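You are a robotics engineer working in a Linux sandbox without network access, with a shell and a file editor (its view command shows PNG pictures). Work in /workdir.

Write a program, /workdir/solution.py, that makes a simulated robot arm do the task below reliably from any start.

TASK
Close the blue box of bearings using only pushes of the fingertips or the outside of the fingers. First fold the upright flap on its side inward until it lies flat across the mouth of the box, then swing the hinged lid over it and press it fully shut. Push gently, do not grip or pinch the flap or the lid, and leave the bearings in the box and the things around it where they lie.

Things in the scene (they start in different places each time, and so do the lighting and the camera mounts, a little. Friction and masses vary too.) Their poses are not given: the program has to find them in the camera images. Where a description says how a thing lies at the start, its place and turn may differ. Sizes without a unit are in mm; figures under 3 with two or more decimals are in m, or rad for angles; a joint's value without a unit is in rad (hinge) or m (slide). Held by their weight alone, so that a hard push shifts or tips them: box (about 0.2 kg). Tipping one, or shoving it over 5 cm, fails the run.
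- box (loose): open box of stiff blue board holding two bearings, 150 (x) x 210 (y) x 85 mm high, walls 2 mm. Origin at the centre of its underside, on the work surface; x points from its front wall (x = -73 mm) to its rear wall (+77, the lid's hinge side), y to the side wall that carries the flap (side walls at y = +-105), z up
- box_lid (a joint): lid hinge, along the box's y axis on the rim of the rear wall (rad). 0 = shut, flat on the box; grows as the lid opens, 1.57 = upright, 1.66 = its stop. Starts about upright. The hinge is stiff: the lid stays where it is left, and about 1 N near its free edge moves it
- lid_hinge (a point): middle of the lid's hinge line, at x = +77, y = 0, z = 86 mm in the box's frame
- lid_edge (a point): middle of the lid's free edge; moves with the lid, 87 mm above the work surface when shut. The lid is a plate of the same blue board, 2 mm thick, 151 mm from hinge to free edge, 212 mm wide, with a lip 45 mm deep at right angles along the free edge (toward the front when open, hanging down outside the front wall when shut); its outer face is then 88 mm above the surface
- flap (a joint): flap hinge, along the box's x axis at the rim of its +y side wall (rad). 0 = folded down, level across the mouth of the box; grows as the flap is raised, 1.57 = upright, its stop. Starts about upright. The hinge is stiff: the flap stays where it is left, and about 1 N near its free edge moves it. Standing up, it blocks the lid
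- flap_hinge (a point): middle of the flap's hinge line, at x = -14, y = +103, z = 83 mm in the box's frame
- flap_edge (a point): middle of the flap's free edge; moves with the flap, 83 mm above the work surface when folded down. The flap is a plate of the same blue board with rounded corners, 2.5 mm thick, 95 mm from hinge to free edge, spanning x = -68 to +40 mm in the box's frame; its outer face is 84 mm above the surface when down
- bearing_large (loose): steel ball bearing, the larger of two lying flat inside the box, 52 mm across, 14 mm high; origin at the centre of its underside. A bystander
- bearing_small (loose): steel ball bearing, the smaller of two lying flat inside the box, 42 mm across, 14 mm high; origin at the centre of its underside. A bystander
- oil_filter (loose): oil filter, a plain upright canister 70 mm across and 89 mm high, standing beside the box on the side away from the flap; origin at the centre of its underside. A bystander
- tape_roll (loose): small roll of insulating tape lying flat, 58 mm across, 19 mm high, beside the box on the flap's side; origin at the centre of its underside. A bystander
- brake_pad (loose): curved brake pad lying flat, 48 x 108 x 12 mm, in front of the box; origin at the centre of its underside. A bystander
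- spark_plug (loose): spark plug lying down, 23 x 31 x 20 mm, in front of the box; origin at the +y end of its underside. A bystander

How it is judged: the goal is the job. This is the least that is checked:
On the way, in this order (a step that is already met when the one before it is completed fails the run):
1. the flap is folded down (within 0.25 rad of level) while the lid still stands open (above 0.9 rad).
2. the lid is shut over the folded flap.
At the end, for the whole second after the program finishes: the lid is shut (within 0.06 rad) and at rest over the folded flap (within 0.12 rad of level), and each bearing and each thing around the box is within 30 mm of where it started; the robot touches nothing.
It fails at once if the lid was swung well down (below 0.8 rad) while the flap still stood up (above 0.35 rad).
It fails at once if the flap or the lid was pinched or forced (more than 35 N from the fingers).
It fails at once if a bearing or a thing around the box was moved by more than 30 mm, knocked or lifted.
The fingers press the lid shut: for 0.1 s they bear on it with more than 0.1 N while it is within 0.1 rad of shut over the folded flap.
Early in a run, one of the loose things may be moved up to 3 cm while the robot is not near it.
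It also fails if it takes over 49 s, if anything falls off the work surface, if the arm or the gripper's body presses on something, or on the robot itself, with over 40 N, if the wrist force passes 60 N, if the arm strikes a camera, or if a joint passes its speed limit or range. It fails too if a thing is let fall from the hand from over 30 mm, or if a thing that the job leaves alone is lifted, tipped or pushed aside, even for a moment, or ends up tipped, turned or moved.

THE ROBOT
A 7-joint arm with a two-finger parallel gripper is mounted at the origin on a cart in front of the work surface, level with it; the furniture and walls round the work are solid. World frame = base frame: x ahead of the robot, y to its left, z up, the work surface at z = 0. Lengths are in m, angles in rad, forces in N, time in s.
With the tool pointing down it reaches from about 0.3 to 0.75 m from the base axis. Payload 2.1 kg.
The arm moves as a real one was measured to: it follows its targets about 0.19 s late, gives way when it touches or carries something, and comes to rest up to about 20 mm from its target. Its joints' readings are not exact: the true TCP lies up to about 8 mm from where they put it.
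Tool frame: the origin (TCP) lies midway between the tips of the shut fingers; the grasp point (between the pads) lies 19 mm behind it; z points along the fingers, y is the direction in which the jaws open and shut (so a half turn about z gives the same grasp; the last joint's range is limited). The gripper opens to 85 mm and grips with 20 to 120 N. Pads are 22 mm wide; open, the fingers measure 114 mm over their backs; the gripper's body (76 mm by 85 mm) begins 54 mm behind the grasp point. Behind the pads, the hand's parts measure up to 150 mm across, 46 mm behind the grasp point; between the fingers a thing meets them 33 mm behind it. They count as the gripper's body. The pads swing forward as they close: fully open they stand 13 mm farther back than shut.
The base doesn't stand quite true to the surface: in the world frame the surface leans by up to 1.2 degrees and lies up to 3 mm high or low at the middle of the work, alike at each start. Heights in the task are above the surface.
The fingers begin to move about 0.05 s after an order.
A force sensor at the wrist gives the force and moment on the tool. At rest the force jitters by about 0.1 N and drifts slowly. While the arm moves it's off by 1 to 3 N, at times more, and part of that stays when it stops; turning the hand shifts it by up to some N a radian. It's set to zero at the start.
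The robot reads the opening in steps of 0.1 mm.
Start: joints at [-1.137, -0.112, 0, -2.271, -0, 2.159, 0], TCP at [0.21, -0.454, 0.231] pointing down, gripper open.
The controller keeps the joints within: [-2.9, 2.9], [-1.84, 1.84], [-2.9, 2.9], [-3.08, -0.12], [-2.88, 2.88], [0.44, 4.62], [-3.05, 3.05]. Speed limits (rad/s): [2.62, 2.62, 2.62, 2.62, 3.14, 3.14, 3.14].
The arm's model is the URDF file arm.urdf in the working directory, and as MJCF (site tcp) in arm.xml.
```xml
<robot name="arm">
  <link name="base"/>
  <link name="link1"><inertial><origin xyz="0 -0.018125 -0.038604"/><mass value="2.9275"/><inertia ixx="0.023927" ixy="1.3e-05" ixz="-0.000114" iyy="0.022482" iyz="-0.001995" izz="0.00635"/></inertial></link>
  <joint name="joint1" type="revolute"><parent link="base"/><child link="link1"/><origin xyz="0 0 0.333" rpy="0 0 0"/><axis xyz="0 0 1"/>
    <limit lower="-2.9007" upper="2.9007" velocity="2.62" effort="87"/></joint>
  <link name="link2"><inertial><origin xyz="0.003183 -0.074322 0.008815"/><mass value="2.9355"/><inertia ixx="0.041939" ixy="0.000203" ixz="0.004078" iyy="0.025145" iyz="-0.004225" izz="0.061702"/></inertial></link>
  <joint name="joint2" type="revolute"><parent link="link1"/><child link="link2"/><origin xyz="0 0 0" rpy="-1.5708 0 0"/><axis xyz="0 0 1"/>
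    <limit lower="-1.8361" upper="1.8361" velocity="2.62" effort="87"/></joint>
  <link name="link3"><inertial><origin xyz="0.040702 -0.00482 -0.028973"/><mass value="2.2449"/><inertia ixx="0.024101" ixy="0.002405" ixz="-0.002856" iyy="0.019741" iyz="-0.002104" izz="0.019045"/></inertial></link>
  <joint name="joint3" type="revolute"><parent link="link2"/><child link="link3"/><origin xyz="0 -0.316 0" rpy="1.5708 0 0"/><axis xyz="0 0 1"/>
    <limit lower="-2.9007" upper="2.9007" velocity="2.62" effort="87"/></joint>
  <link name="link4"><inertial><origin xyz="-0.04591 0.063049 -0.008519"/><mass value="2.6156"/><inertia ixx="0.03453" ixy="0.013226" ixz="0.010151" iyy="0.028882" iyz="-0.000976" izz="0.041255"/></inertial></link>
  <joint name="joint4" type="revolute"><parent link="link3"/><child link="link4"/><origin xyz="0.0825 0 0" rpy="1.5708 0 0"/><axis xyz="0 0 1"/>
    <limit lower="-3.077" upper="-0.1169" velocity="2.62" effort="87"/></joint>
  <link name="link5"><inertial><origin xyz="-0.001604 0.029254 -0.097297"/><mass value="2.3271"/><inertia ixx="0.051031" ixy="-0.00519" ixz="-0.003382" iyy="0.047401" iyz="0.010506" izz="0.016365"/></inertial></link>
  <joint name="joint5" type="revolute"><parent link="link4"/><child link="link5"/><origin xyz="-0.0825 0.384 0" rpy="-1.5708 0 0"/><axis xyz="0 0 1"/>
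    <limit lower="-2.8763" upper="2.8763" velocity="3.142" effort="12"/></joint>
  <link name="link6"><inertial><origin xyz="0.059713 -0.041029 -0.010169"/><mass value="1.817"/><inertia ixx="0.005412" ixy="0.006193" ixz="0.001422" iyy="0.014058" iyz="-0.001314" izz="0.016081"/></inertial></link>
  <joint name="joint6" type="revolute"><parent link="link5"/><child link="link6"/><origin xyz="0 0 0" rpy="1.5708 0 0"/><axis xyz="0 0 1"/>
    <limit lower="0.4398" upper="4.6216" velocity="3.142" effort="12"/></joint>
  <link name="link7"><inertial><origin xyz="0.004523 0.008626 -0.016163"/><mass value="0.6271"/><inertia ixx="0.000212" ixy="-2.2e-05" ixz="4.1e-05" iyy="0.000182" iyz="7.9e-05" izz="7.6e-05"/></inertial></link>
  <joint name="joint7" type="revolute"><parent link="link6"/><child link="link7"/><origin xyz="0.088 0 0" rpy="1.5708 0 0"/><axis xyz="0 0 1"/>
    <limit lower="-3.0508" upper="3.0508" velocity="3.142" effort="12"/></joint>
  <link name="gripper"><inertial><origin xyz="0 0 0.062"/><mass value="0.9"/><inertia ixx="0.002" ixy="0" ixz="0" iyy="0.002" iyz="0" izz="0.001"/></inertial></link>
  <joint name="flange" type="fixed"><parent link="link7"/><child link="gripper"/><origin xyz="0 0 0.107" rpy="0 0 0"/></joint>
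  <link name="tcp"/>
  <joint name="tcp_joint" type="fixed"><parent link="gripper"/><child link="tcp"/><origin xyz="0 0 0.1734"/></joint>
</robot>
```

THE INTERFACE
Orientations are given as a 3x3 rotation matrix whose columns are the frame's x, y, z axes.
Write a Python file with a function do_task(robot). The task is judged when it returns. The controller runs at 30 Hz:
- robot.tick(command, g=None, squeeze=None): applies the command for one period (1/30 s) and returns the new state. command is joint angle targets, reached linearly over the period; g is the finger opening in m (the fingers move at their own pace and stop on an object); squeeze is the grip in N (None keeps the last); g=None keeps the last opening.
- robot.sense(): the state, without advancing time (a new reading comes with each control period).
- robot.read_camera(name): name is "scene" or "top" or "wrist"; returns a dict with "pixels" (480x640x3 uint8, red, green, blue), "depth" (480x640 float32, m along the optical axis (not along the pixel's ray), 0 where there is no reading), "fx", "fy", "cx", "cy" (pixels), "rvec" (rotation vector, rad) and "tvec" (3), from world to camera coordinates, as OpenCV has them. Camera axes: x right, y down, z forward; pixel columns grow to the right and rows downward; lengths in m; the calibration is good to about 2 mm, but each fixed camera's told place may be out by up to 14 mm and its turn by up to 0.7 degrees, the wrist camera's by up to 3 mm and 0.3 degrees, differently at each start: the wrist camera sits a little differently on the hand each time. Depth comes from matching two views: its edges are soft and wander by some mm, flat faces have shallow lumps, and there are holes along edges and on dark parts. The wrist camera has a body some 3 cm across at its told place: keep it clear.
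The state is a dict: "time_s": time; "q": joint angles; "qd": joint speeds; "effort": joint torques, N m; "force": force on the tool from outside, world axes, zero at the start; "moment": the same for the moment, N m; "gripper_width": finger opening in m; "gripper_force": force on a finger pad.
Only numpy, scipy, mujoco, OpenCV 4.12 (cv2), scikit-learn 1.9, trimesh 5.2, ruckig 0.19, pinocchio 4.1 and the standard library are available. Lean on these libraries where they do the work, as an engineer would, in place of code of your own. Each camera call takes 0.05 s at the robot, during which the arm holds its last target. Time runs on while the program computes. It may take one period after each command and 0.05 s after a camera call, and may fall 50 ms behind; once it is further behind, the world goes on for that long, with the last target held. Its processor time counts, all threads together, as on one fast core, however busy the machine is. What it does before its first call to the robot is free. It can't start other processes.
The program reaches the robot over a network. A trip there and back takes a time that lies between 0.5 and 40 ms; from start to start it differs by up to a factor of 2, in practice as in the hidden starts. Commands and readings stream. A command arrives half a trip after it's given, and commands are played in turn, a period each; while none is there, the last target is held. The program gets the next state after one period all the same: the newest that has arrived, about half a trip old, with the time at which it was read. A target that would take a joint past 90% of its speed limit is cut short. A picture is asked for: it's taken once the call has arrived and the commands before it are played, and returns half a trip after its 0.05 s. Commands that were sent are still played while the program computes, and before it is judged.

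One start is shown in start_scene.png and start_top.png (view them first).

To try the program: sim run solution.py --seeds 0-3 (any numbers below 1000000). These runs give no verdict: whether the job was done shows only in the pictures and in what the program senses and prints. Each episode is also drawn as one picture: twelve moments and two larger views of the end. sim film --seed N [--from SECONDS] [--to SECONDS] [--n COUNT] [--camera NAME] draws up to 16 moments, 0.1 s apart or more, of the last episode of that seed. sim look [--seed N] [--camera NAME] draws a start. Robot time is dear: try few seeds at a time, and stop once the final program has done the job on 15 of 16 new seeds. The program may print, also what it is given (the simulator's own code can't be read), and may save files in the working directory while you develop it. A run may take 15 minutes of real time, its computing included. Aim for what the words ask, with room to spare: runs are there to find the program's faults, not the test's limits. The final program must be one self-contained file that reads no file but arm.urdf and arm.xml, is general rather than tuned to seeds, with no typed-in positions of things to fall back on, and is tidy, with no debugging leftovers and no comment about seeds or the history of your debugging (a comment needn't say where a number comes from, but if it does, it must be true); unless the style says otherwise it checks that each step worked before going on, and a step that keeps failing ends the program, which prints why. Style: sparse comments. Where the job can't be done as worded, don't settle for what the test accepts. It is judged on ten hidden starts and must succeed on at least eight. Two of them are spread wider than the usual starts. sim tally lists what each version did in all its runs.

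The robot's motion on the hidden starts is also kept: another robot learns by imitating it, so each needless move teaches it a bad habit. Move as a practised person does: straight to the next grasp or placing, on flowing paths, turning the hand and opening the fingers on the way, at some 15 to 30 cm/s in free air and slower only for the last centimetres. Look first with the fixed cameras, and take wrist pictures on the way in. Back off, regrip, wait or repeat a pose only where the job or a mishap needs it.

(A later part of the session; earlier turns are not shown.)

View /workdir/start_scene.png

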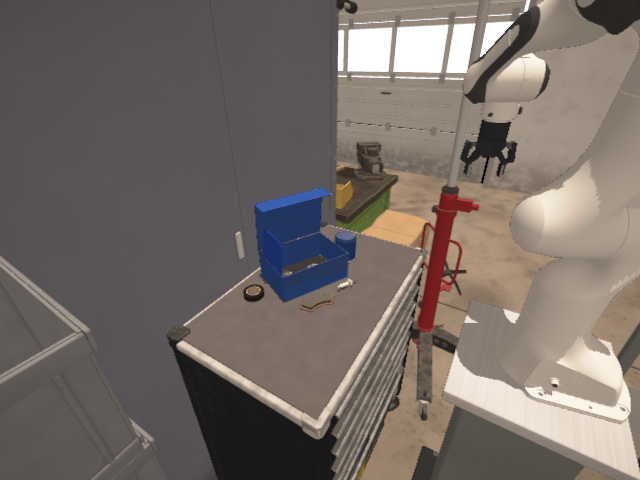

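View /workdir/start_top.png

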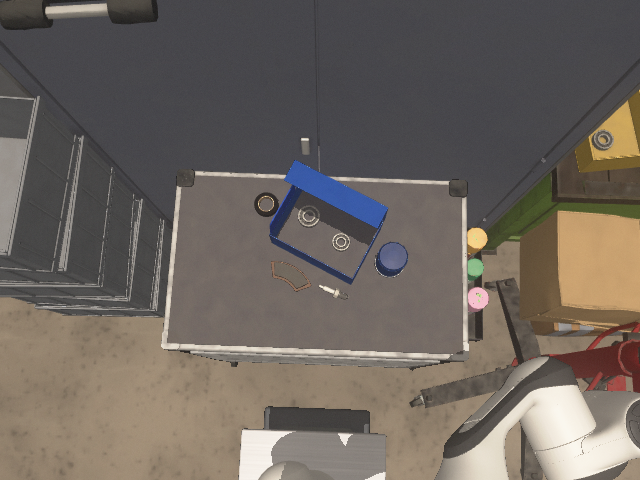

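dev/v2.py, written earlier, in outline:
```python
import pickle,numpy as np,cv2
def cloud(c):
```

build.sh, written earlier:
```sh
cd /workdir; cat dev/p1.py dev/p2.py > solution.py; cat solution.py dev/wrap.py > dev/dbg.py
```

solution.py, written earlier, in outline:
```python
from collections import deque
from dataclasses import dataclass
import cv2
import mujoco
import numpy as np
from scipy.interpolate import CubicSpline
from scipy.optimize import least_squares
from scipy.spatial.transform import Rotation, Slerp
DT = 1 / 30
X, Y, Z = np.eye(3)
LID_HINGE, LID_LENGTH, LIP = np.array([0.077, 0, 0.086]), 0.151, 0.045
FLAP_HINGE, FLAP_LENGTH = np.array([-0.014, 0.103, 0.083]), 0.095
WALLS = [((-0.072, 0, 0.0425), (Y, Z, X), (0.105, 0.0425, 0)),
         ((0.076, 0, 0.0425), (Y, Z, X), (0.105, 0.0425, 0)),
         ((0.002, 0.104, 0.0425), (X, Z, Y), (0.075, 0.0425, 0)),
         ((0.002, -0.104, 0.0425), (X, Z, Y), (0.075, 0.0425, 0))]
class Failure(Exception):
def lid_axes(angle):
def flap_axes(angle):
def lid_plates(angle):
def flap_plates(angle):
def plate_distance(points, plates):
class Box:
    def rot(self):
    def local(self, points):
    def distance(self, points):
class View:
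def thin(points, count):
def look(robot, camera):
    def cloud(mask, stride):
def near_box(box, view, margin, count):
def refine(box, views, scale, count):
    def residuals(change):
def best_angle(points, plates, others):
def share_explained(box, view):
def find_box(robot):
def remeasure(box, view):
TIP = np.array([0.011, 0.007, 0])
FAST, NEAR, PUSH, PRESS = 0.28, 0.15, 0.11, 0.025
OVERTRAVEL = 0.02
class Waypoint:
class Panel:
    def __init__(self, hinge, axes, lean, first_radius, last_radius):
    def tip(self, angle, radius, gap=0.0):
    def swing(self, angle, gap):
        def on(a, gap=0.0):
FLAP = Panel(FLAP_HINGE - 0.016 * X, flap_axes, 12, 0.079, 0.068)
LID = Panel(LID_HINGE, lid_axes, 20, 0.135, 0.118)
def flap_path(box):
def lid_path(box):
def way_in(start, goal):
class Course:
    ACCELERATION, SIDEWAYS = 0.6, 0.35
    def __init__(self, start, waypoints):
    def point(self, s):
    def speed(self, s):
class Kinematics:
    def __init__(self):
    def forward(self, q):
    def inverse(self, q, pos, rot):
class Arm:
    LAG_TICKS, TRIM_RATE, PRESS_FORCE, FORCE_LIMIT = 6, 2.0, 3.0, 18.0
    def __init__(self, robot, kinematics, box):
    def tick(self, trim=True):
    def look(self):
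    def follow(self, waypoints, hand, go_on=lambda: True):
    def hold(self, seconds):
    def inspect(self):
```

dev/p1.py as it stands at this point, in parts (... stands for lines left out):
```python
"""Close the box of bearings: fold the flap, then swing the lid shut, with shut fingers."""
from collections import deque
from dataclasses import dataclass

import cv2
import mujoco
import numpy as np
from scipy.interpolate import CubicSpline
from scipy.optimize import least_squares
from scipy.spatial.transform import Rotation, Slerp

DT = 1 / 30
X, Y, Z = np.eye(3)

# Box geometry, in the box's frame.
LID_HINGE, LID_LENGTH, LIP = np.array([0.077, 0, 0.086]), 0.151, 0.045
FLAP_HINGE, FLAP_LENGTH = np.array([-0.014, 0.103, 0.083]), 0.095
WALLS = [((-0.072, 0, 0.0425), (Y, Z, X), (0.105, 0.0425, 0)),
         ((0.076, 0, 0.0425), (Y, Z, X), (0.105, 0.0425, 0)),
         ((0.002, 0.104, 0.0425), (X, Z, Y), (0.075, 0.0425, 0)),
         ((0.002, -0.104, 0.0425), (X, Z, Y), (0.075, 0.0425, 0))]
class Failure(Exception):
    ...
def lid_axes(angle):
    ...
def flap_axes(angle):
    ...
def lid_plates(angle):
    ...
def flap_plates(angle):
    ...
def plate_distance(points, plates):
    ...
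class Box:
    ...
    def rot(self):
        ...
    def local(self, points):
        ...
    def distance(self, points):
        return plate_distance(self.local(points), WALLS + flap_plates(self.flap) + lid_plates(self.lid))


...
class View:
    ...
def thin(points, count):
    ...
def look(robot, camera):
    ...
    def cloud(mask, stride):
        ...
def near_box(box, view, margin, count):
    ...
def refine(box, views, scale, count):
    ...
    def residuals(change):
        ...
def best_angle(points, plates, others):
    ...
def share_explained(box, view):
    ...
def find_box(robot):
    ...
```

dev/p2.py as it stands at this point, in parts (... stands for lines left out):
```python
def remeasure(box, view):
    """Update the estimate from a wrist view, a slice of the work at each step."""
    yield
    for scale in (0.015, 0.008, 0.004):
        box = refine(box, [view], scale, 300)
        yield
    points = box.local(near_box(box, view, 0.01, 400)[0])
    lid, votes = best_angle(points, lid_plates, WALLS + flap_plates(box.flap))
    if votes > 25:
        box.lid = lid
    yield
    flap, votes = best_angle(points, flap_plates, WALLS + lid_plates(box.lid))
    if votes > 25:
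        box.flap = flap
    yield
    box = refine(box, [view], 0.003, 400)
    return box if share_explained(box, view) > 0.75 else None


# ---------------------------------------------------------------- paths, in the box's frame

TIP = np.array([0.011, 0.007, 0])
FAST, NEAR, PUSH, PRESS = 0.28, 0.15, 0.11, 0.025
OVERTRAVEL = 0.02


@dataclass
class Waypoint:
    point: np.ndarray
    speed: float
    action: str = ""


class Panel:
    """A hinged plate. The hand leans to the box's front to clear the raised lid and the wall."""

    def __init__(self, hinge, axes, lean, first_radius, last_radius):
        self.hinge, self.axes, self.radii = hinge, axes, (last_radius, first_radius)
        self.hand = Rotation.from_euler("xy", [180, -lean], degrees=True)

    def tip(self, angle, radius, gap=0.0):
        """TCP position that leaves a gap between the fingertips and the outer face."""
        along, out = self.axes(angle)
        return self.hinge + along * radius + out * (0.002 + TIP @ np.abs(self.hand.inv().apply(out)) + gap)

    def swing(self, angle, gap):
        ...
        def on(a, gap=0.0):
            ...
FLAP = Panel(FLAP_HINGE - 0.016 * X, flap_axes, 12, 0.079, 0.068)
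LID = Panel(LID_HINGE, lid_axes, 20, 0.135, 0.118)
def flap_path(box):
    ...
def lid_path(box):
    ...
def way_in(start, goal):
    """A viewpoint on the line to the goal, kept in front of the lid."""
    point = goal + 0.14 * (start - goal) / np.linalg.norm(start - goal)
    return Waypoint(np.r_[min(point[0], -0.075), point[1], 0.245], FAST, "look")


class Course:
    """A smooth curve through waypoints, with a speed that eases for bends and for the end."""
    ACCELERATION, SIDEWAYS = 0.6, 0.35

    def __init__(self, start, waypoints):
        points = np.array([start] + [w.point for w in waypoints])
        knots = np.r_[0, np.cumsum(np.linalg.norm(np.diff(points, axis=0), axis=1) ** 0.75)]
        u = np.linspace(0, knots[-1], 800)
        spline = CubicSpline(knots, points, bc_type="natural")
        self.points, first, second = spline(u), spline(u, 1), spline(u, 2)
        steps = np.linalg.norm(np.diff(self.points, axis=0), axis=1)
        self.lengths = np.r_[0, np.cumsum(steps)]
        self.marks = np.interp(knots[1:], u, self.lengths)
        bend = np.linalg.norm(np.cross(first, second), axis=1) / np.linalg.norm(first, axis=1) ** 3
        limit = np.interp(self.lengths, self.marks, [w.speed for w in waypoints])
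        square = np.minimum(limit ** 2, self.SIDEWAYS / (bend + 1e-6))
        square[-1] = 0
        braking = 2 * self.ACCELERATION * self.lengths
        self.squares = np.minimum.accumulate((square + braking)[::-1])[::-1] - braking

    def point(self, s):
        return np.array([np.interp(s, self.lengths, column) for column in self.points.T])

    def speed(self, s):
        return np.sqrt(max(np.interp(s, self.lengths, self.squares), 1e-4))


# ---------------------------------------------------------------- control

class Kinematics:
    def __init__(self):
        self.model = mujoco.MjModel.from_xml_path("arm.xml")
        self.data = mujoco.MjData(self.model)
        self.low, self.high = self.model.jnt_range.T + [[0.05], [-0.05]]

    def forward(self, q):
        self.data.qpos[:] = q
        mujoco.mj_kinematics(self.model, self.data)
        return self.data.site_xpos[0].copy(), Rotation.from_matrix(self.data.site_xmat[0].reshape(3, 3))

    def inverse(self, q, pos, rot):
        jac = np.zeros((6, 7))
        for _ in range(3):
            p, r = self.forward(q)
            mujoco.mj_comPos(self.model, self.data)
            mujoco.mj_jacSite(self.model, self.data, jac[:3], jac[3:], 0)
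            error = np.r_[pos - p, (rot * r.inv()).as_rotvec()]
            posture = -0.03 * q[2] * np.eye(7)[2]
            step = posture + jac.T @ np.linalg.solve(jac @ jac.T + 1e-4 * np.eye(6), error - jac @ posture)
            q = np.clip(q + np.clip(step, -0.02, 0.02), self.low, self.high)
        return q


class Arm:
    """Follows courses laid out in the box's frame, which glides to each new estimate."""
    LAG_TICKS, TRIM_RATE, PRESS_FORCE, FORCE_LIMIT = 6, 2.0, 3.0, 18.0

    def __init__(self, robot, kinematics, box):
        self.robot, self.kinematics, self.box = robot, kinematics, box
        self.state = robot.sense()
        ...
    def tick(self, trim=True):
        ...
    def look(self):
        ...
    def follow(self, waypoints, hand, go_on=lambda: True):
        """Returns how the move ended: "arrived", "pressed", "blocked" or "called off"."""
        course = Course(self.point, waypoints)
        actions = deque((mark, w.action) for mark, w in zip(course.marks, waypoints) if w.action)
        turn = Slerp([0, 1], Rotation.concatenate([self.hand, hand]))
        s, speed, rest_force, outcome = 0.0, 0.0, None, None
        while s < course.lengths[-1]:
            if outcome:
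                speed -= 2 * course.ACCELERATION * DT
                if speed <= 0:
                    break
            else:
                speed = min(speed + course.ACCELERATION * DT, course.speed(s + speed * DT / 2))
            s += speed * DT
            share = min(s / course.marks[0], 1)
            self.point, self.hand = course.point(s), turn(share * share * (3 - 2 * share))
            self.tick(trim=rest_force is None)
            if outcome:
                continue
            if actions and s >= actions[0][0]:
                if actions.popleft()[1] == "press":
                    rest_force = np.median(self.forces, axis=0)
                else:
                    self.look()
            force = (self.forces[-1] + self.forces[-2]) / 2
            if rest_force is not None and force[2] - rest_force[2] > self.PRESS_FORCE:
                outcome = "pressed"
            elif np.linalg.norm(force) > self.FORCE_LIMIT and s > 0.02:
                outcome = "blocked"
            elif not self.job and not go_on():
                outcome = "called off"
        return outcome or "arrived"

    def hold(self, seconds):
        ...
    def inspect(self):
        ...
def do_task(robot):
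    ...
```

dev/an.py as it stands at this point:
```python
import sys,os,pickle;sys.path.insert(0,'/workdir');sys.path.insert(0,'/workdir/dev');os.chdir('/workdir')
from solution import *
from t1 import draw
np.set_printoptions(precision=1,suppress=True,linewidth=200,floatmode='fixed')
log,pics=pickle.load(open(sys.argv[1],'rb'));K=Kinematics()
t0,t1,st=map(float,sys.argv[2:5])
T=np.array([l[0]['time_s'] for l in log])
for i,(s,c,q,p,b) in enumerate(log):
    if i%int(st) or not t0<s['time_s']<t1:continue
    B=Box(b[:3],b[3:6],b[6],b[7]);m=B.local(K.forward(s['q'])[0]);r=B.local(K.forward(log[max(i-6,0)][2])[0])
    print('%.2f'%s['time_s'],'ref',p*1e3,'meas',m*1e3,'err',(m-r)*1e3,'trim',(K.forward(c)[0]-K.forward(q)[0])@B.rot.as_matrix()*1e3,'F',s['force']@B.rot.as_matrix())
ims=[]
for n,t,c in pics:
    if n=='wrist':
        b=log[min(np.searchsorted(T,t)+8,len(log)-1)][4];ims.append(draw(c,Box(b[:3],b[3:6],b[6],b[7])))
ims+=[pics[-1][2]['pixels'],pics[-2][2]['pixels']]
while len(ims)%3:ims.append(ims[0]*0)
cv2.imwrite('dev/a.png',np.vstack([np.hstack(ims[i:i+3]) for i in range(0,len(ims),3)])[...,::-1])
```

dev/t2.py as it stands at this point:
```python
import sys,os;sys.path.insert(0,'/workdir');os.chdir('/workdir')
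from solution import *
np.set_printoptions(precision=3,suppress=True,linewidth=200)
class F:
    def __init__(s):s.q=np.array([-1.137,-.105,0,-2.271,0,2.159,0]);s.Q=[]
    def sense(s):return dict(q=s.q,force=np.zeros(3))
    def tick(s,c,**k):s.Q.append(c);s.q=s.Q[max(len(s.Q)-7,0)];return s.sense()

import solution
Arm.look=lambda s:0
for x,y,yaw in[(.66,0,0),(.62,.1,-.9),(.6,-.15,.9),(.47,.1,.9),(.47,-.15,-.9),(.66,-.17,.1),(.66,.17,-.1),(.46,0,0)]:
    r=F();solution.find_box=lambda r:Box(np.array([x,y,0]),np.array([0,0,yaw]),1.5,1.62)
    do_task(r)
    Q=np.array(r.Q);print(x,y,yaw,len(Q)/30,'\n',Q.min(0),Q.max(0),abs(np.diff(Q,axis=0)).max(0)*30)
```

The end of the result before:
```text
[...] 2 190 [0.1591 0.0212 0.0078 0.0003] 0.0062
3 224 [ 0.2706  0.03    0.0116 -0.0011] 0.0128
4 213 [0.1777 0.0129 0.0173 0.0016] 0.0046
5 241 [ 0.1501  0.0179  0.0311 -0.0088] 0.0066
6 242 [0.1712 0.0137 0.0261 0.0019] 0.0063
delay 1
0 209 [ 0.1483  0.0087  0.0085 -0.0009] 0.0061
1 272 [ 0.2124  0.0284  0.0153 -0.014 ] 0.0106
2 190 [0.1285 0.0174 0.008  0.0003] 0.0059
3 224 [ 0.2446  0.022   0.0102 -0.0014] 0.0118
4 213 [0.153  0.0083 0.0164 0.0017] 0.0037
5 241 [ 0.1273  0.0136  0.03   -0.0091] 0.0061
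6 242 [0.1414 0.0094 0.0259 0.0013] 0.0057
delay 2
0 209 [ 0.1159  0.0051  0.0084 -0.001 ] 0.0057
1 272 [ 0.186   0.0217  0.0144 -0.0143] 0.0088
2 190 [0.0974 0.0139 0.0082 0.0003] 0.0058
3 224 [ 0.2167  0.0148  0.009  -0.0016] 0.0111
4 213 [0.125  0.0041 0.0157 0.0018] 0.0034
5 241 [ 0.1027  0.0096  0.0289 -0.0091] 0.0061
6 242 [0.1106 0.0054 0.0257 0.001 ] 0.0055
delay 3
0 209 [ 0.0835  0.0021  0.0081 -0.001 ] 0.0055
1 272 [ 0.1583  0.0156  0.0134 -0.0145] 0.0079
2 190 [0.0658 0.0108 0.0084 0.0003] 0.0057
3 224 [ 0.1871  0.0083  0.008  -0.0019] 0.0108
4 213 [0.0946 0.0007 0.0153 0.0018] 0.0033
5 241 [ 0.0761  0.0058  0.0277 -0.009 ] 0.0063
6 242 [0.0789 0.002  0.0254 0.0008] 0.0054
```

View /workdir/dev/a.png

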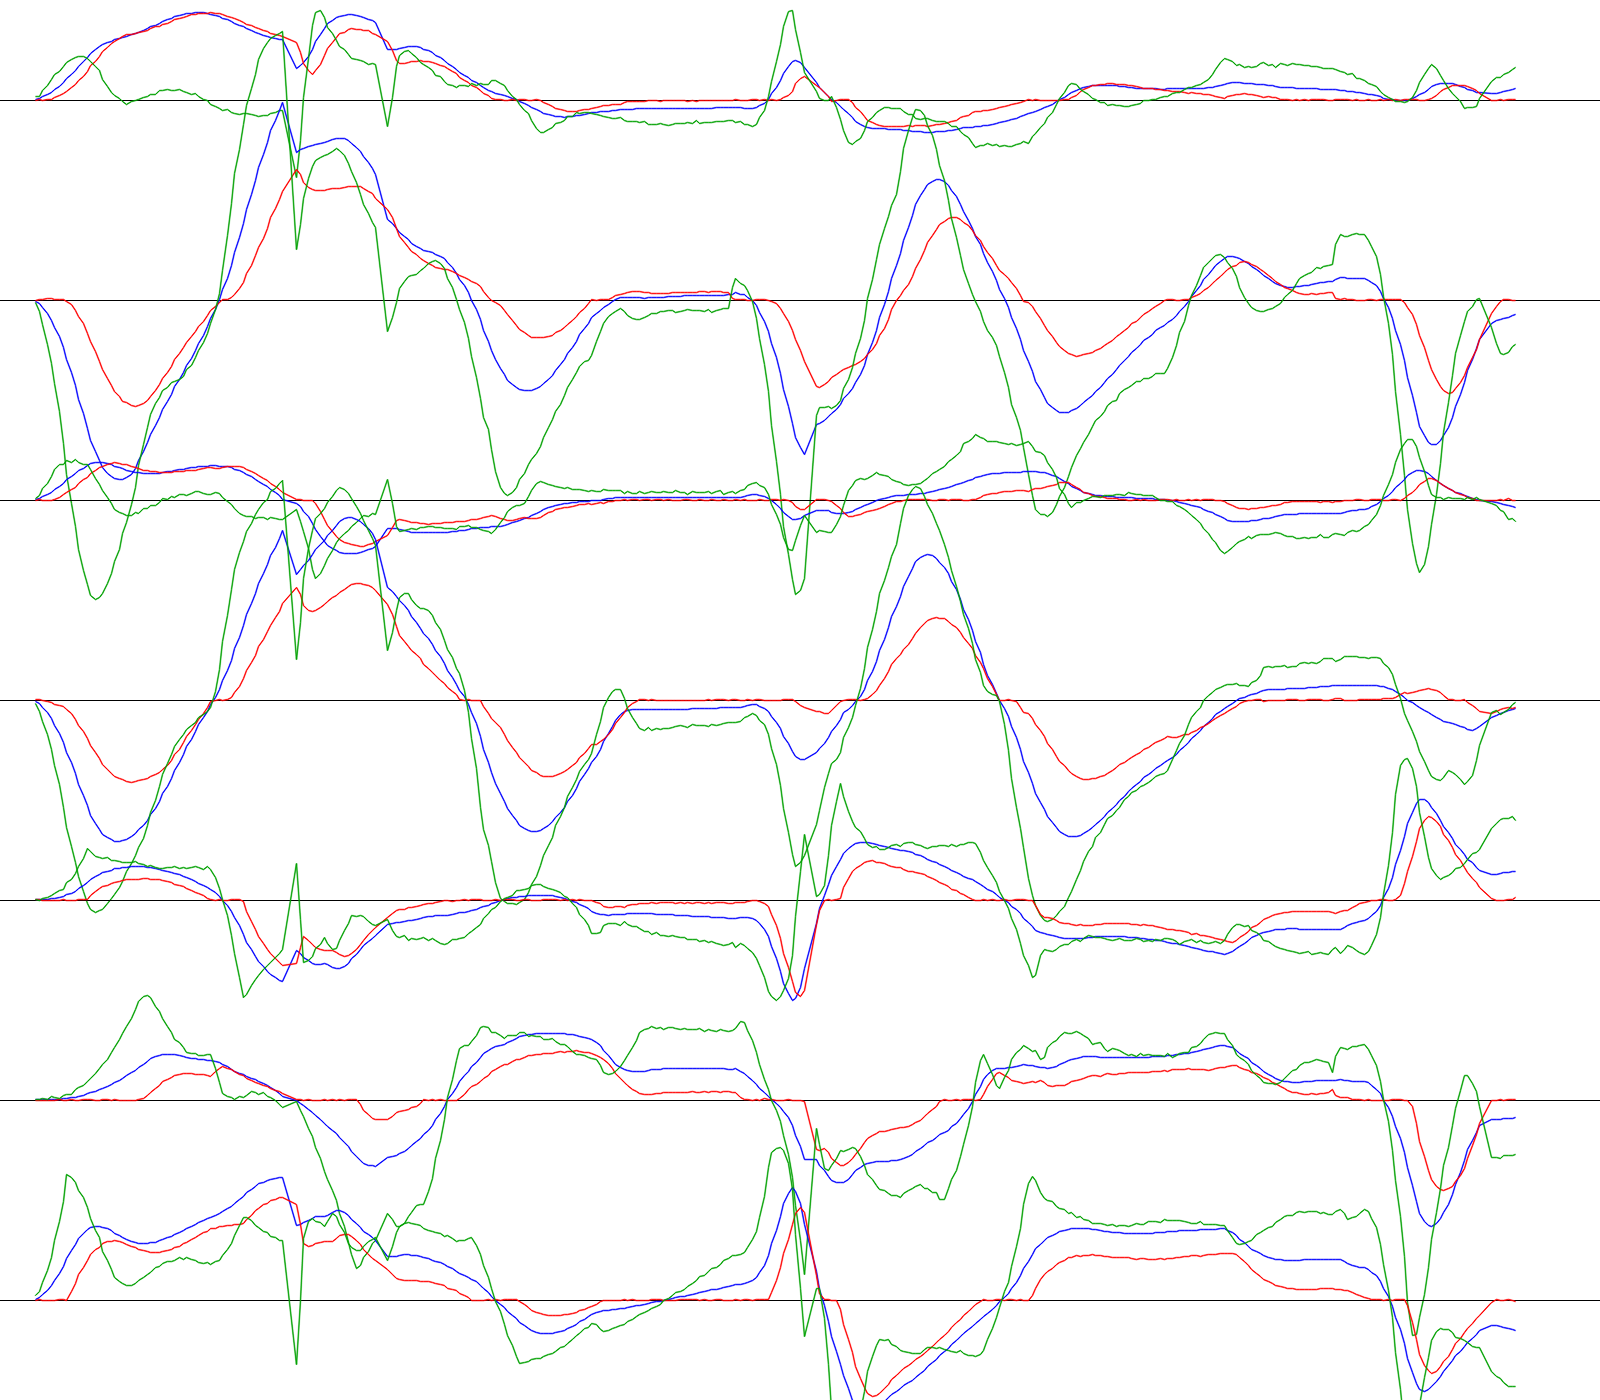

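```bash
cd /workdir; cat > dev/id2.py <<'E'
import sys,os,pickle;sys.path.insert(0,'/workdir');os.chdir('/workdir')
from solution import *
from scipy.signal import savgol_filter as sg
np.set_printoptions(precision=4,suppress=True,linewidth=200)
K=Kinematics();D=[]
for f in sys.argv[1:]:
    log,pics=pickle.load(open(f,'rb'))
    T=np.array([l[0]['time_s'] for l in log]);Q=np.array([l[0]['q'] for l in log]);V=np.array([l[0]['qd'] for l in log]);C=np.array([l[1] for l in log]);F=np.array([l[0]['force'] for l in log])
    A=sg(V,5,2,deriv=1,delta=DT,axis=0);ok=F[:,2]<.5;ok[:5]=0
    for i in np.nonzero(np.diff(T)>.045)[0]:ok[i-2:i+4]=0
    J=[];M=[]
    for q in Q:
        K.forward(q);mujoco.mj_forward(K.model,K.data);j=np.zeros((6,7));mujoco.mj_jacSite(K.model,K.data,j[:3],j[3:],0)
        m=np.zeros((7,7))
        for k in range(7):mujoco.mj_mulM(K.model,K.data,m[k],np.eye(7)[k])
        J.append(j);M.append(m)
    D.append([x[ok] for x in(Q,V,A,np.array(J),np.array(M),C,np.roll(C,1,0),np.roll(C,2,0))])
Q,V,A,J,M,C0,C1,C2=[np.concatenate(x) for x in zip(*D)]
JJ=lambda J:np.einsum('nki,nkj->nij',J,J)
mv=lambda M,v:np.einsum('nij,nj->ni',M,v)
def res(p,show=False):
    kq,dq,fr,b=p[:28].reshape(4,7);kx,kr,dx,dr,d,off=p[28:]
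    z=np.cross(J[:,3:,6],np.ones(3))*0
    Jl=J[:,:3]+np.cross(J[:,3:].transpose(0,2,1),-off*J[:,None,3:,6]).transpose(0,2,1)
    Kp=np.diag(kq)+kx*JJ(Jl)+kr*JJ(J[:,3:]);Kd=np.diag(dq)+dx*JJ(Jl)+dr*JJ(J[:,3:])
    C=C1+(d-1)*(C2-C0)/2
    t=mv(Kp,C-Q)-mv(Kd,V)-mv(M,A)-b
    r=np.where(abs(V)>.015,t-fr*np.sign(V),t-np.clip(t,-fr,fr))
    e=np.linalg.solve(Kp,r[...,None])[...,0]
    if show:print('rms q',e.std(0),'tcp mm',mv(J[:,:3],e).std(0)*1e3)
    return np.r_[e.ravel(),(p-p0)/sc*.003]
p0=np.r_[40,30,50,25,35,25,10,4,6,5,5,3,2,1,[.5]*7,[0]*7,750,15,37,2,1,.17]
sc=np.r_[p0[:14]*.3,[1]*14,200,5,15,1,1,.1]
p=least_squares(res,p0,x_scale=sc,loss='soft_l1',f_scale=.002).x
print(p[:28].reshape(4,7),p[28:]);res(p,True)
E
python dev/id2.py dev/log_252218.pkl
```

```text
[[40.4905 33.2765 50.8366 23.9323 32.1371 24.9882  7.3626]
 [ 4.7893  7.2854  4.5138  5.307   2.9735  1.7401  0.6533]
 [ 0.7678  1.1421  0.7404  0.8533  0.6381  0.8348  0.378 ]
 [-0.0965 -1.7067  0.1853  0.8025  0.1715 -0.0312  0.0697]] [358.2613  15.6537  32.2031   1.9694   2.4011   0.1748]
rms q [0.0015 0.0034 0.0014 0.0026 0.0008 0.0016 0.0012] tcp mm [0.7701 0.8486 1.0307]
```

```bash
cd /workdir; cat > dev/fing.py <<'E'
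import sys,os,pickle;sys.path.insert(0,'/workdir');sys.path.insert(0,'/workdir/dev');os.chdir('/workdir')
from solution import *
from v2 import cloud
np.set_printoptions(precision=4,suppress=True,linewidth=200)
K=Kinematics()
d=pickle.load(open('dev/s0.pkl','rb'));p,r=K.forward(d['s']['q']);c=d['wrist'];R=cv2.Rodrigues(c['rvec'])[0]
cp=r.inv().apply(-R.T@c['tvec']-p);cR=r.inv().as_matrix()@R.T;print(cp,cR)
out=[]
for f in sys.argv[1:]:
    log,pics=pickle.load(open(f,'rb'))
    c=dict([x for x in pics if x[0]=='wrist'][-1][2]);c['rvec']=cv2.Rodrigues(cR.T)[0];c['tvec']=-cR.T@cp
    P,C=cloud(c);m=(abs(P)<.09).all(1)&(P[:,2]<.02);P=P[m];C=C[m]
    im=np.full((500,1200,3),255,'u1')
    for k in(0,1):
        u=(P[:,k]*4000+300+600*k).astype(int).clip(0,1199);v=(P[:,2]*4000+420).astype(int).clip(0,499);im[v,u]=C
        for g in range(-7,8):cv2.line(im,(300+600*k+g*40,415),(300+600*k+g*40,425),(0,0,255))
        cv2.circle(im,(300+600*k,420),4,(0,0,255))
    z=c['pixels'].copy()
    for x in(-.011,.011):
      for y in(-.007,0,.007):
        for zz in(0,-.0375):
          q=cR.T@(np.array([x,y,zz])-cp);cv2.circle(z,(int(q[0]/q[2]*c['fx']+c['cx']),int(q[1]/q[2]*c['fx']+c['cy'])),1,(0,255,0),-1)
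    out.append(np.hstack([im,cv2.resize(z[260:460,330:530,::-1],(500,500))]))
cv2.imwrite('dev/a.png',np.vstack(out))
E
python dev/fing.py dev/log_252218.pkl
```

View /workdir/dev/a.png

```text
[-0.0665  0.0238 -0.1435] [[ 0.0001  0.9639  0.2662]
 [-1.     -0.0001  0.0009]
 [ 0.0009 -0.2662  0.9639]]
```

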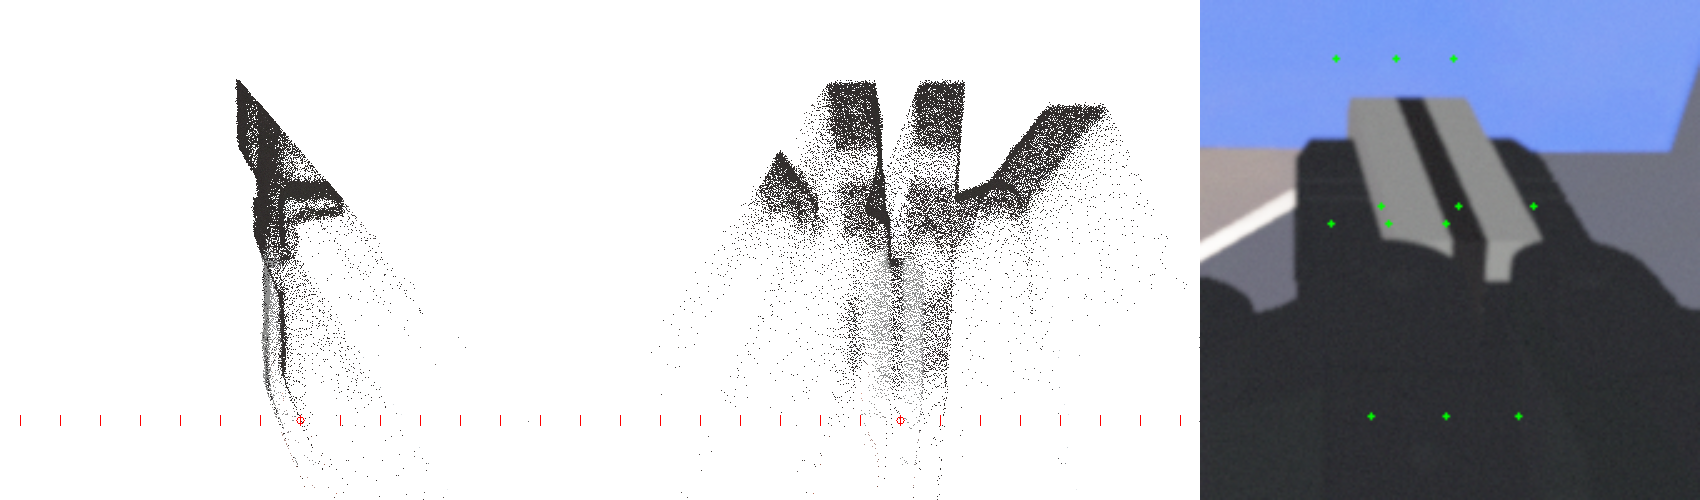

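```bash
cd /workdir; python - <<'E'
s=open('dev/id2.py').read()
s=s.replace("kx,kr,dx,dr,d,off=p[28:]","kx,kr,dx,dr,d,off=p[28:];pay=b[0];b=pay*J[:,2]")
open('dev/id2.py','w').write(s.replace("sc=np.r_[p0[:14]*.3,[1]*14","sc=np.r_[p0[:14]*.3,[1]*7,[5]*7"))
E
python dev/id2.py dev/log_252218.pkl
cd dev; python - <<'E'
s=open('p1.py').read()
s=s.replace('''        return plate_distance(self.local(points), WALLS + flap_plates(self.flap) + lid_plates(self.lid))''','''        flap = flap_plates(self.flap) if self.lid > 0.3 else []
        return plate_distance(self.local(points), WALLS + flap + lid_plates(self.lid))''')
s=s.replace("import dataclass","import dataclass, replace").replace("from scipy.spatial","from scipy.signal import savgol_coeffs\nfrom scipy.spatial")
open('p1.py','w').write(s)
E
cat > p2.py <<'E'


def remeasure(box, view, pushed):
    """Update the estimate from a wrist view, a slice of work per step. None if it fits badly.

    The angle of a panel that has been pushed is searched for afresh.
    """
    yield
    points = box.local(near_box(box, view, 0.02, 400)[0])
    if len(points) < 100:
        return None
    if pushed == "flap":
        angle, votes = best_angle(points, flap_plates, WALLS + lid_plates(box.lid))
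    elif pushed == "lid":
        angle, votes = best_angle(points, lid_plates, WALLS)
    if pushed:
        if votes < 12:
            return None
        box = replace(box, **{pushed: angle})
    for scale in (0.015, 0.008, 0.004, 0.003):
        yield
        box = refine(box, [view], scale, 400)
    return box if share_explained(box, view) > 0.8 else None


# ---------------------------------------------------------------- paths, in the box's frame

TIP = np.array([0.011, 0.008, 0])
FAST, NEAR, PUSH, PRESS = 0.28, 0.15, 0.10, 0.03
OVERTRAVEL = 0.02


@dataclass
class Waypoint:
    point: np.ndarray
    speed: float
    action: str = ""


class Panel:
    """A hinged plate. The hand leans to the box's front to clear the raised lid and the wall."""

    def __init__(self, hinge, axes, lean, upright_radius, level_radius):
        self.hinge, self.axes = hinge, axes
        self.level_radius, self.slide = level_radius, upright_radius - level_radius
        self.hand = Rotation.from_euler("xy", [180, -lean], degrees=True)

    def tip(self, angle, radius, gap=0.0):
        """TCP position that leaves a gap between the fingertips and the outer face."""
        along, out = self.axes(angle)
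        return self.hinge + along * radius + out * (0.002 + TIP @ np.abs(self.hand.inv().apply(out)) + gap)

    def spiral(self, angle, gap=0.0):
        """The tips slide toward the hinge as they push, so that friction holds the box down."""
        return self.tip(angle, self.level_radius + self.slide * min(angle / 1.5, 1.05) ** 2, gap)

    def swing(self, angle, gap):
        arc = [Waypoint(self.spiral(a), PUSH) for a in np.linspace(angle, 0, max(int(angle / 0.2), 0) + 1)[1:-1]]
        return ([Waypoint(self.spiral(angle, gap), PUSH)] + arc +
                [Waypoint(self.spiral(0, 0.004), PRESS, "press"), Waypoint(self.spiral(0, -OVERTRAVEL), PRESS)])


FLAP = Panel(FLAP_HINGE - 0.01 * X, flap_axes, 12, 0.080, 0.060)
LID = Panel(LID_HINGE, lid_axes, 20, 0.133, 0.102)


def way_in(start, box):
    """A viewpoint on the line to the flap, kept in front of the lid."""
    goal = flap_path(box)[0].point
    point = goal + 0.14 * (start - goal) / np.linalg.norm(start - goal)
    return [Waypoint(np.r_[min(point[0], -0.075), point[1], 0.245], FAST, "look")]


def flap_path(box):
    over = [Waypoint(FLAP.tip(box.flap, FLAP_LENGTH + 0.038, -0.012), NEAR, "look"),
            Waypoint(FLAP.tip(box.flap, FLAP_LENGTH + 0.012, 0.018), NEAR)]
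    return (over if box.flap > 0.7 else []) + FLAP.swing(box.flap, 0.013)


def way_up(box):
    """From the folded flap to just in front of the lid's lip."""
    return [Waypoint(np.array([-0.032, 0.03, 0.165]), FAST, "look"),
            Waypoint(LID.tip(box.lid, LID_LENGTH + 0.012, -LIP - 0.042), FAST)]


def lid_path(box):
    over = [Waypoint(LID.tip(box.lid, LID_LENGTH + 0.028, -0.02), NEAR),
            Waypoint(LID.tip(box.lid, LID_LENGTH + 0.008, 0.012), PUSH)]
    return (over if box.lid > 0.7 else []) + LID.swing(box.lid, 0.008 if box.lid > 0.7 else 0.02)


def way_out(start):
    """Straight up out of contact, then to a viewpoint in front of the lid."""
    height = max(0.275 if start[0] > -0.015 else 0.22, start[2] + 0.02)
    return [Waypoint(np.r_[start[:2], height], NEAR), Waypoint(np.array([-0.085, 0.02, 0.26]), NEAR)]


class Course:
    """A smooth curve through waypoints, with a speed that eases for bends and for the end."""
    ACCELERATION, SIDEWAYS = 0.6, 0.35

    def __init__(self, start, waypoints):
        points = np.array([start] + [w.point for w in waypoints])
        knots = np.r_[0, np.cumsum(np.linalg.norm(np.diff(points, axis=0), axis=1) ** 0.75 + 1e-6)]
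        u = np.linspace(0, knots[-1], 800)
        spline = CubicSpline(knots, points, bc_type="natural")
        self.points, first, second = spline(u), spline(u, 1), spline(u, 2)
        self.lengths = np.r_[0, np.cumsum(np.linalg.norm(np.diff(self.points, axis=0), axis=1))]
        self.marks = np.interp(knots[1:], u, self.lengths)
        bend = np.linalg.norm(np.cross(first, second), axis=1) / np.linalg.norm(first, axis=1) ** 3
        limit = np.interp(self.lengths, self.marks, [w.speed for w in waypoints])
        square = np.minimum(limit ** 2, self.SIDEWAYS / (bend + 1e-6))
        square[-1] = 0
        braking = 2 * self.ACCELERATION * self.lengths
        self.squares = np.minimum.accumulate((square + braking)[::-1])[::-1] - braking

    def point(self, s):
        return np.array([np.interp(s, self.lengths, column) for column in self.points.T])

    def speed(self, s):
        return np.sqrt(max(np.interp(s, self.lengths, self.squares), 1e-4))


# ---------------------------------------------------------------- control

class ArmModel:
    # Impedance, joint friction and unmodelled tool weight, fitted to recorded motion of the arm.
    STIFFNESS = np.diag([40, 33, 51, 24, 32, 25, 7.4])
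    DAMPING = np.diag([4.8, 7.3, 4.5, 5.3, 3.0, 1.7, 0.65])
    FLANGE_STIFFNESS = np.diag([360] * 3 + [15.6] * 3)
    FLANGE_DAMPING = np.diag([32] * 3 + [2.0] * 3)
    FRICTION = np.array([0.77, 1.14, 0.74, 0.85, 0.64, 0.83, 0.38])
    TOOL_WEIGHT = 2.5

    def __init__(self):
        self.model = mujoco.MjModel.from_xml_path("arm.xml")
        self.data = mujoco.MjData(self.model)
        self.low, self.high = self.model.jnt_range.T + [[0.05], [-0.05]]

    def forward(self, q):
        self.data.qpos[:] = q
        mujoco.mj_fwdPosition(self.model, self.data)
        return self.data.site_xpos[0].copy(), Rotation.from_matrix(self.data.site_xmat[0].reshape(3, 3))

    def jacobian(self, point):
        jac = np.zeros((6, 7))
        mujoco.mj_jac(self.model, self.data, jac[:3], jac[3:], point, self.model.body("gripper").id)
        return jac

    def inverse(self, q, pos, rot):
        for _ in range(3):
            p, r = self.forward(q)
            jac = self.jacobian(p)
            error = np.r_[pos - p, (rot * r.inv()).as_rotvec()]
            posture = -0.02 * q[2] * np.eye(7)[2]
            step = posture + jac.T @ np.linalg.solve(jac @ jac.T + 1e-4 * np.eye(6), error - jac @ posture)
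            q = np.clip(q + step / max(np.abs(step).max() / 0.022, 1), self.low, self.high)
        return q

    def target_for(self, q, speed, acceleration):
        """The joint target that makes the compliant arm move as asked."""
        self.forward(q)
        jac = self.jacobian(self.data.body("gripper").xpos)
        torque = np.zeros(7)
        mujoco.mj_mulM(self.model, self.data, torque, acceleration)
        torque += (self.DAMPING + jac.T @ self.FLANGE_DAMPING @ jac) @ speed
        torque += self.FRICTION * np.tanh(speed / 0.03) + self.TOOL_WEIGHT * jac[2]
        return q + np.linalg.solve(self.STIFFNESS + jac.T @ self.FLANGE_STIFFNESS @ jac, torque)


class Arm:
    """Follows courses laid out in the box's frame, which glides to each new estimate."""
    DERIVATIVES = np.array([savgol_coeffs(7, 2, deriv=n, delta=DT, use="dot") for n in range(3)])
    TRIM_RATE, TURN_RATE, PRESS_FORCE, FORCE_LIMIT = 1.5, 1.0, 3.0, 18.0

    def __init__(self, robot, model, box):
        self.robot, self.model, self.box = robot, model, box
        self.state = robot.sense()
        self.q = np.array(self.state["q"])
        self.history = deque([self.q] * 7, 7)
        self.forces = deque([np.array(self.state["force"])], 12)
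        self.trim = np.zeros(7)
        self.frame = np.tile(np.r_[box.pos, box.rpy], (2, 1))
        pos, rot = model.forward(self.q)
        self.point, self.hand = box.local(pos), box.rot.inv() * rot
        self.fitting, self.pushed, self.seen = None, None, False

    def tick(self, trim=True):
        self.frame[0] += 0.3 * (np.r_[self.box.pos, self.box.rpy] - self.frame[0])
        self.frame[1] += 0.3 * (self.frame[0] - self.frame[1])
        rot = Rotation.from_euler("xyz", self.frame[1, 3:])
        self.q = self.model.inverse(self.q, self.frame[1, :3] + rot.apply(self.point), rot * self.hand)
        self.history.append(self.q)
        target = self.model.target_for(*self.DERIVATIVES @ self.history) + self.trim
        self.state = self.robot.tick(np.clip(target, self.model.low, self.model.high), g=0.0, squeeze=20)
        self.forces.append(np.array(self.state["force"]))
        if self.fitting:
            try:
                next(self.fitting)
            except StopIteration as done:
                self.fitting, self.seen, self.box = None, done.value is not None, done.value or self.box
        elif trim:
            due = (self.history[0] + self.history[1]) / 2
            self.trim = np.clip(self.trim + self.TRIM_RATE * DT * (due - self.state["q"]), -0.04, 0.04)

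    def look(self):
        self.fitting = remeasure(self.box, look(self.robot, "wrist"), self.pushed)

    def follow(self, waypoints, hand, accept=lambda box: True):
        """Returns how the move ended. It is called off if its last picture is not accepted."""
        course = Course(self.point, waypoints)
        actions = deque((mark, w.action) for mark, w in zip(course.marks, waypoints) if w.action)
        looks_left, looked = sum(action == "look" for _, action in actions), False
        turn, turn_length = Slerp([0, 1], Rotation.concatenate([self.hand, hand])), course.marks[:2][-1]
        top_speed = self.TURN_RATE * turn_length / max((hand * self.hand.inv()).magnitude(), 1e-3)
        s, speed, free_force, outcome = 0.0, 0.0, None, None
        while s < course.lengths[-1]:
            if outcome:
                speed -= 2 * course.ACCELERATION * DT
                if speed <= 0:
                    break
            else:
                speed = min(speed + course.ACCELERATION * DT, course.speed(s + speed * DT / 2), top_speed)
            s += speed * DT
            share = min(s / turn_length, 1)
            self.point, self.hand = course.point(s), turn(share * share * (3 - 2 * share))
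            self.tick(trim=free_force is None)
            if outcome:
                continue
            if actions and s >= actions[0][0]:
                if actions.popleft()[1] == "press":
                    free_force = np.median(self.forces, axis=0)
                else:
                    self.look()
                    looks_left, looked = looks_left - 1, True
            force = (self.forces[-1] + self.forces[-2]) / 2
            if free_force is not None and force[2] - free_force[2] > self.PRESS_FORCE:
                outcome = "pressed"
            elif np.linalg.norm(force) > self.FORCE_LIMIT and s > 0.04:
                outcome = "blocked"
            elif looked and not looks_left and not self.fitting and not (self.seen and accept(self.box)):
                outcome = "called off"
        return outcome or "arrived"

    def inspect(self):
        for _ in range(5):
            self.tick(trim=False)
        self.look()
        while self.fitting:
            self.tick()
        return self.seen


# ---------------------------------------------------------------- task

FLAP_DOWN, LID_SHUT, ATTEMPTS = 0.12, 0.035, 3


def close_box(arm, lead):
    """Do whatever is left of the job. Returns what went wrong, or None."""
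    if arm.box.flap > FLAP_DOWN and arm.pushed != "lid":
        if arm.box.lid < 1.2:
            raise Failure("the lid is too far down to reach the flap")
        outcome = arm.follow(lead + flap_path(arm.box), FLAP.hand)
        if outcome != "called off":
            arm.pushed = "flap"
        if outcome not in ("pressed", "arrived"):
            return f"the push on the flap was {outcome}"
        lead = way_up(arm.box)

    outcome = arm.follow(lead + lid_path(arm.box), LID.hand, accept=lambda box: box.flap < FLAP_DOWN)
    if outcome == "called off":
        return "the flap was not seen to lie flat"
    arm.pushed = "lid"
    if outcome == "blocked":
        return "the push on the lid was blocked"

    for _ in range(4):
        arm.tick(trim=False)
    arm.follow([Waypoint(np.array([-0.045, 0, 0.185]), FAST)], LID.hand)
    if not arm.inspect():
        return "the shut box was not recognised"
    if arm.box.lid > LID_SHUT:
        return f"the lid is still {arm.box.lid:.2f} rad open"
    return None


def find_again(arm):
    arm.follow(way_out(arm.point), arm.hand)
    if not arm.inspect():
        arm.box, arm.pushed = find_box(arm.robot), None


def do_task(robot):
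    model = ArmModel()
    try:
        arm = Arm(robot, model, find_box(robot))
        problem = close_box(arm, way_in(arm.point, arm.box))
        for _ in range(ATTEMPTS - 1):
            if not problem:
                break
            print(f"Trying again: {problem}.")
            if not (arm.seen and arm.box.lid < 0.3):
                find_again(arm)
            problem = close_box(arm, [])
        if problem:
            arm.follow(way_out(arm.point), arm.hand)
            raise Failure(problem)
        print("The box is shut.")
    except Failure as failure:
        print(f"Giving up: {failure}.")
E
sed -i 's/Kinematics()/ArmModel()/' an.py id2.py fing.py t2.py
sed -i 's/r=B.local(K.forward(log\[max(i-6,0)\]\[2\])\[0\])/r=B.local(K.forward((log[max(i-6,0)][2]+log[max(i-5,0)][2])\/2)[0])/' an.py
sh build.sh
```

```text
[[ 46.2779  13.5126  67.9531  40.0302 134.5087  28.488    8.0284]
 [  4.9672   4.1245   6.1177   8.0022  13.963    2.7412   0.4828]
 [  0.8012   1.169    0.9077   1.1413   2.0609   0.8904   0.7365]
 [  3.8358   0.       0.      -0.       0.      -0.      -0.    ]] [474.489   37.8478  43.2198   3.9317   2.4517   0.1267]
rms q [0.0018 0.0053 0.0024 0.0033 0.0025 0.0041 0.0023] tcp mm [1.4661 0.807  1.4011]
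```

```bash
cd /workdir/dev; python - <<'E'
s=open('id2.py').read().replace(";pay=b[0];b=pay*J[:,2]","").replace("[1]*7,[5]*7","[1]*14");open('id2.py','w').write(s)
s=open('p2.py').read()
s=s.replace("    TOOL_WEIGHT = 2.5\n","    BIAS = np.array([-0.1, -1.7, 0.19, 0.8, 0.17, 0, 0.07])\n").replace("self.TOOL_WEIGHT * jac[2]","self.BIAS").replace("unmodelled tool weight","torque bias")
s=s.replace("        outcome = arm.follow(lead + flap_path","        arm.pushed = None\n        outcome = arm.follow(lead + flap_path")
open('p2.py','w').write(s)
s=open('t2.py').read().replace("Arm.look=lambda s:0","def lk(s):\n    s.seen=True\n    if s.pushed:setattr(s.box,s.pushed,0)\nArm.look=lk\nArmModel.target_for=lambda s,q,v,a:q")
open('t2.py','w').write(s)
E
sh build.sh; python t2.py; cd ..; sim run dev/dbg.py --seeds 0-1
```

```text
The box is shut.
0.66 0 0 11.933333333333334 
 [-1.137 -0.407 -0.007 -2.532 -0.139  2.159 -0.019] [ 0.115  0.5    0.274 -1.562  0.129  2.995  0.317] [0.544 0.699 0.249 0.872 0.294 0.6   0.312]
The box is shut.
0.62 0.1 -0.9 12.433333333333334 
 [-1.137 -0.716 -0.055 -2.753 -0.597  2.041 -0.   ] [ 0.316  0.632  0.556 -1.41   0.205  2.561  1.673] [0.576 0.962 0.48  0.912 0.785 0.543 0.719]
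The box is shut.
0.6 -0.15 0.9 11.5 
 [-1.137 -0.342 -0.038 -2.475 -0.     2.118 -1.754] [-0.214  0.409  0.105 -1.785  0.587  2.591  0.026] [0.506 0.526 0.165 0.558 0.292 0.671 1.19 ]
The box is shut.
0.47 0.1 0.9 11.733333333333333 
 [-1.137 -0.873 -0.069 -2.871 -0.     2.063 -1.622] [ 0.267  0.047  0.216 -2.271  0.953  2.887  0.022] [0.75  0.908 0.27  0.699 1.157 0.776 0.968]
The box is shut.
0.47 -0.15 -0.9 11.4 
 [-1.137 -0.705 -0.086 -2.768 -0.963  2.159 -0.   ] [-0.171  0.139  0.429 -2.24   0.157  2.923  1.511] [0.569 0.922 0.366 0.682 1.247 0.746 1.042]
The box is shut.
0.66 -0.17 0.1 11.5 
 [-1.137 -0.274 -0.032 -2.413 -0.     2.157 -0.744] [-0.165  0.565  0.198 -1.451  0.401  2.881  0.082] [0.508 0.648 0.242 0.83  0.273 0.541 0.49 ]
The box is shut.
0.66 0.17 -0.1 12.466666666666667 
 [-1.137 -0.509 -0.049 -2.611 -0.401  2.159 -0.   ] [ 0.384  0.563  0.354 -1.451  0.153  2.881  0.744] [0.557 0.683 0.249 0.897 0.415 0.542 0.331]
The box is shut.
0.46 0 0 11.566666666666666 
 [-1.137 -0.74  -0.072 -2.939 -0.117  2.159 -0.117] [ 0.091  0.002  0.359 -2.271  0.232  3.248  0.321] [0.66  1.192 0.39  0.617 0.235 1.144 0.522]
seed 0: ran (13.45 s, 0.1 s of it while the program computed)
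  peaks (forces smoothed over 0.04 s; joint_speed as a share of its limit): {'wrist_N': 5.84, 'joint_speed': 0.26}
  printed:
    The box is shut.
    fixed [ 0.591 -0.038  0.009] [ 0.011  0.01  -0.765] flap 1.53 lid 1.63
    t=2.47 wrist [ 0.603 -0.048  0.011] [ 0.009 -0.012 -0.78 ] flap 1.530 lid 1.618 share 1.00
    t=3.27 wrist [ 0.604 -0.045  0.011] [ 0.009 -0.012 -0.782] flap 1.462 lid 1.632 share 1.00
    t=5.70 pressed at [-0.024  0.043  0.074] F [-6.155 -0.404  7.266]
    t=6.37 wrist [ 0.603 -0.042  0.01 ] [ 0.005 -0.006 -0.781] flap -0.014 lid 1.644 share 1.00
    t=10.57 pressed at [-0.025  0.     0.08 ] F [-5.044 -0.512  4.869]
    t=11.57 arrived at [-0.045  0.     0.185] F [-3.151 -0.196 -1.747]
    t=11.83 wrist [ 0.579 -0.062  0.01 ] [ 0.014 -0.006 -0.798] flap -0.014 lid -0.011 share 0.92
    dev/log_252218.pkl
seed 1: ran (19.57 s, 0.1 s of it while the program computed)
  peaks (forces smoothed over 0.04 s; joint_speed as a share of its limit): {'wrist_N': 7.56, 'joint_speed': 0.25}
  printed:
    Trying again: the shut box was not recognised.
    Trying again: the shut box was not recognised.
    Giving up: the fixed cameras do not show an open box.
    fixed [ 0.557  0.038 -0.003] [ 0.005 -0.024  0.747] flap 1.30 lid 1.49
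    t=2.16 wrist [0.563 0.015 0.008] [-0.005 -0.009  0.721] flap 1.307 lid 1.533 share 1.00
    t=3.02 wrist [0.562 0.019 0.009] [-0.007 -0.005  0.722] flap 1.289 lid 1.533 share 1.00
    t=5.29 pressed at [-0.024  0.043  0.075] F [-4.949  8.71  11.426]
    t=5.96 wrist [0.562 0.021 0.009] [-0.011 -0.008  0.73 ] flap -0.016 lid 1.557 share 1.00
    t=9.96 pressed at [-0.025 -0.     0.081] F [-5.119  8.185 10.534]
    t=10.96 arrived at [-0.045  0.     0.185] F [-1.684  8.621  4.009]
    t=11.22 REJECTED
    t=12.22 arrived at [-0.085  0.02   0.26 ] F [-2.464  8.62   3.271]
    t=12.49 wrist [ 0.582 -0.005  0.01 ] [-0.005 -0.023  0.721] flap -0.016 lid 0.002 share 0.88
    t=15.16 pressed at [-0.025  0.     0.08 ] F [-5.061  8.033  9.991]
    t=16.16 arrived at [-0.045  0.     0.185] F [-2.048  9.028  2.871]
    t=16.43 REJECTED
    t=17.43 arrived at [-0.085  0.02   0.26 ] F [-2.755  7.632  1.541]
    t=17.69 REJECTED
    dev/log_231759.pkl
seed 0 drawn, picture: /workdir/pics/film_11_0.png
seed 1 drawn, picture: /workdir/pics/film_11_1.png
2 run
```

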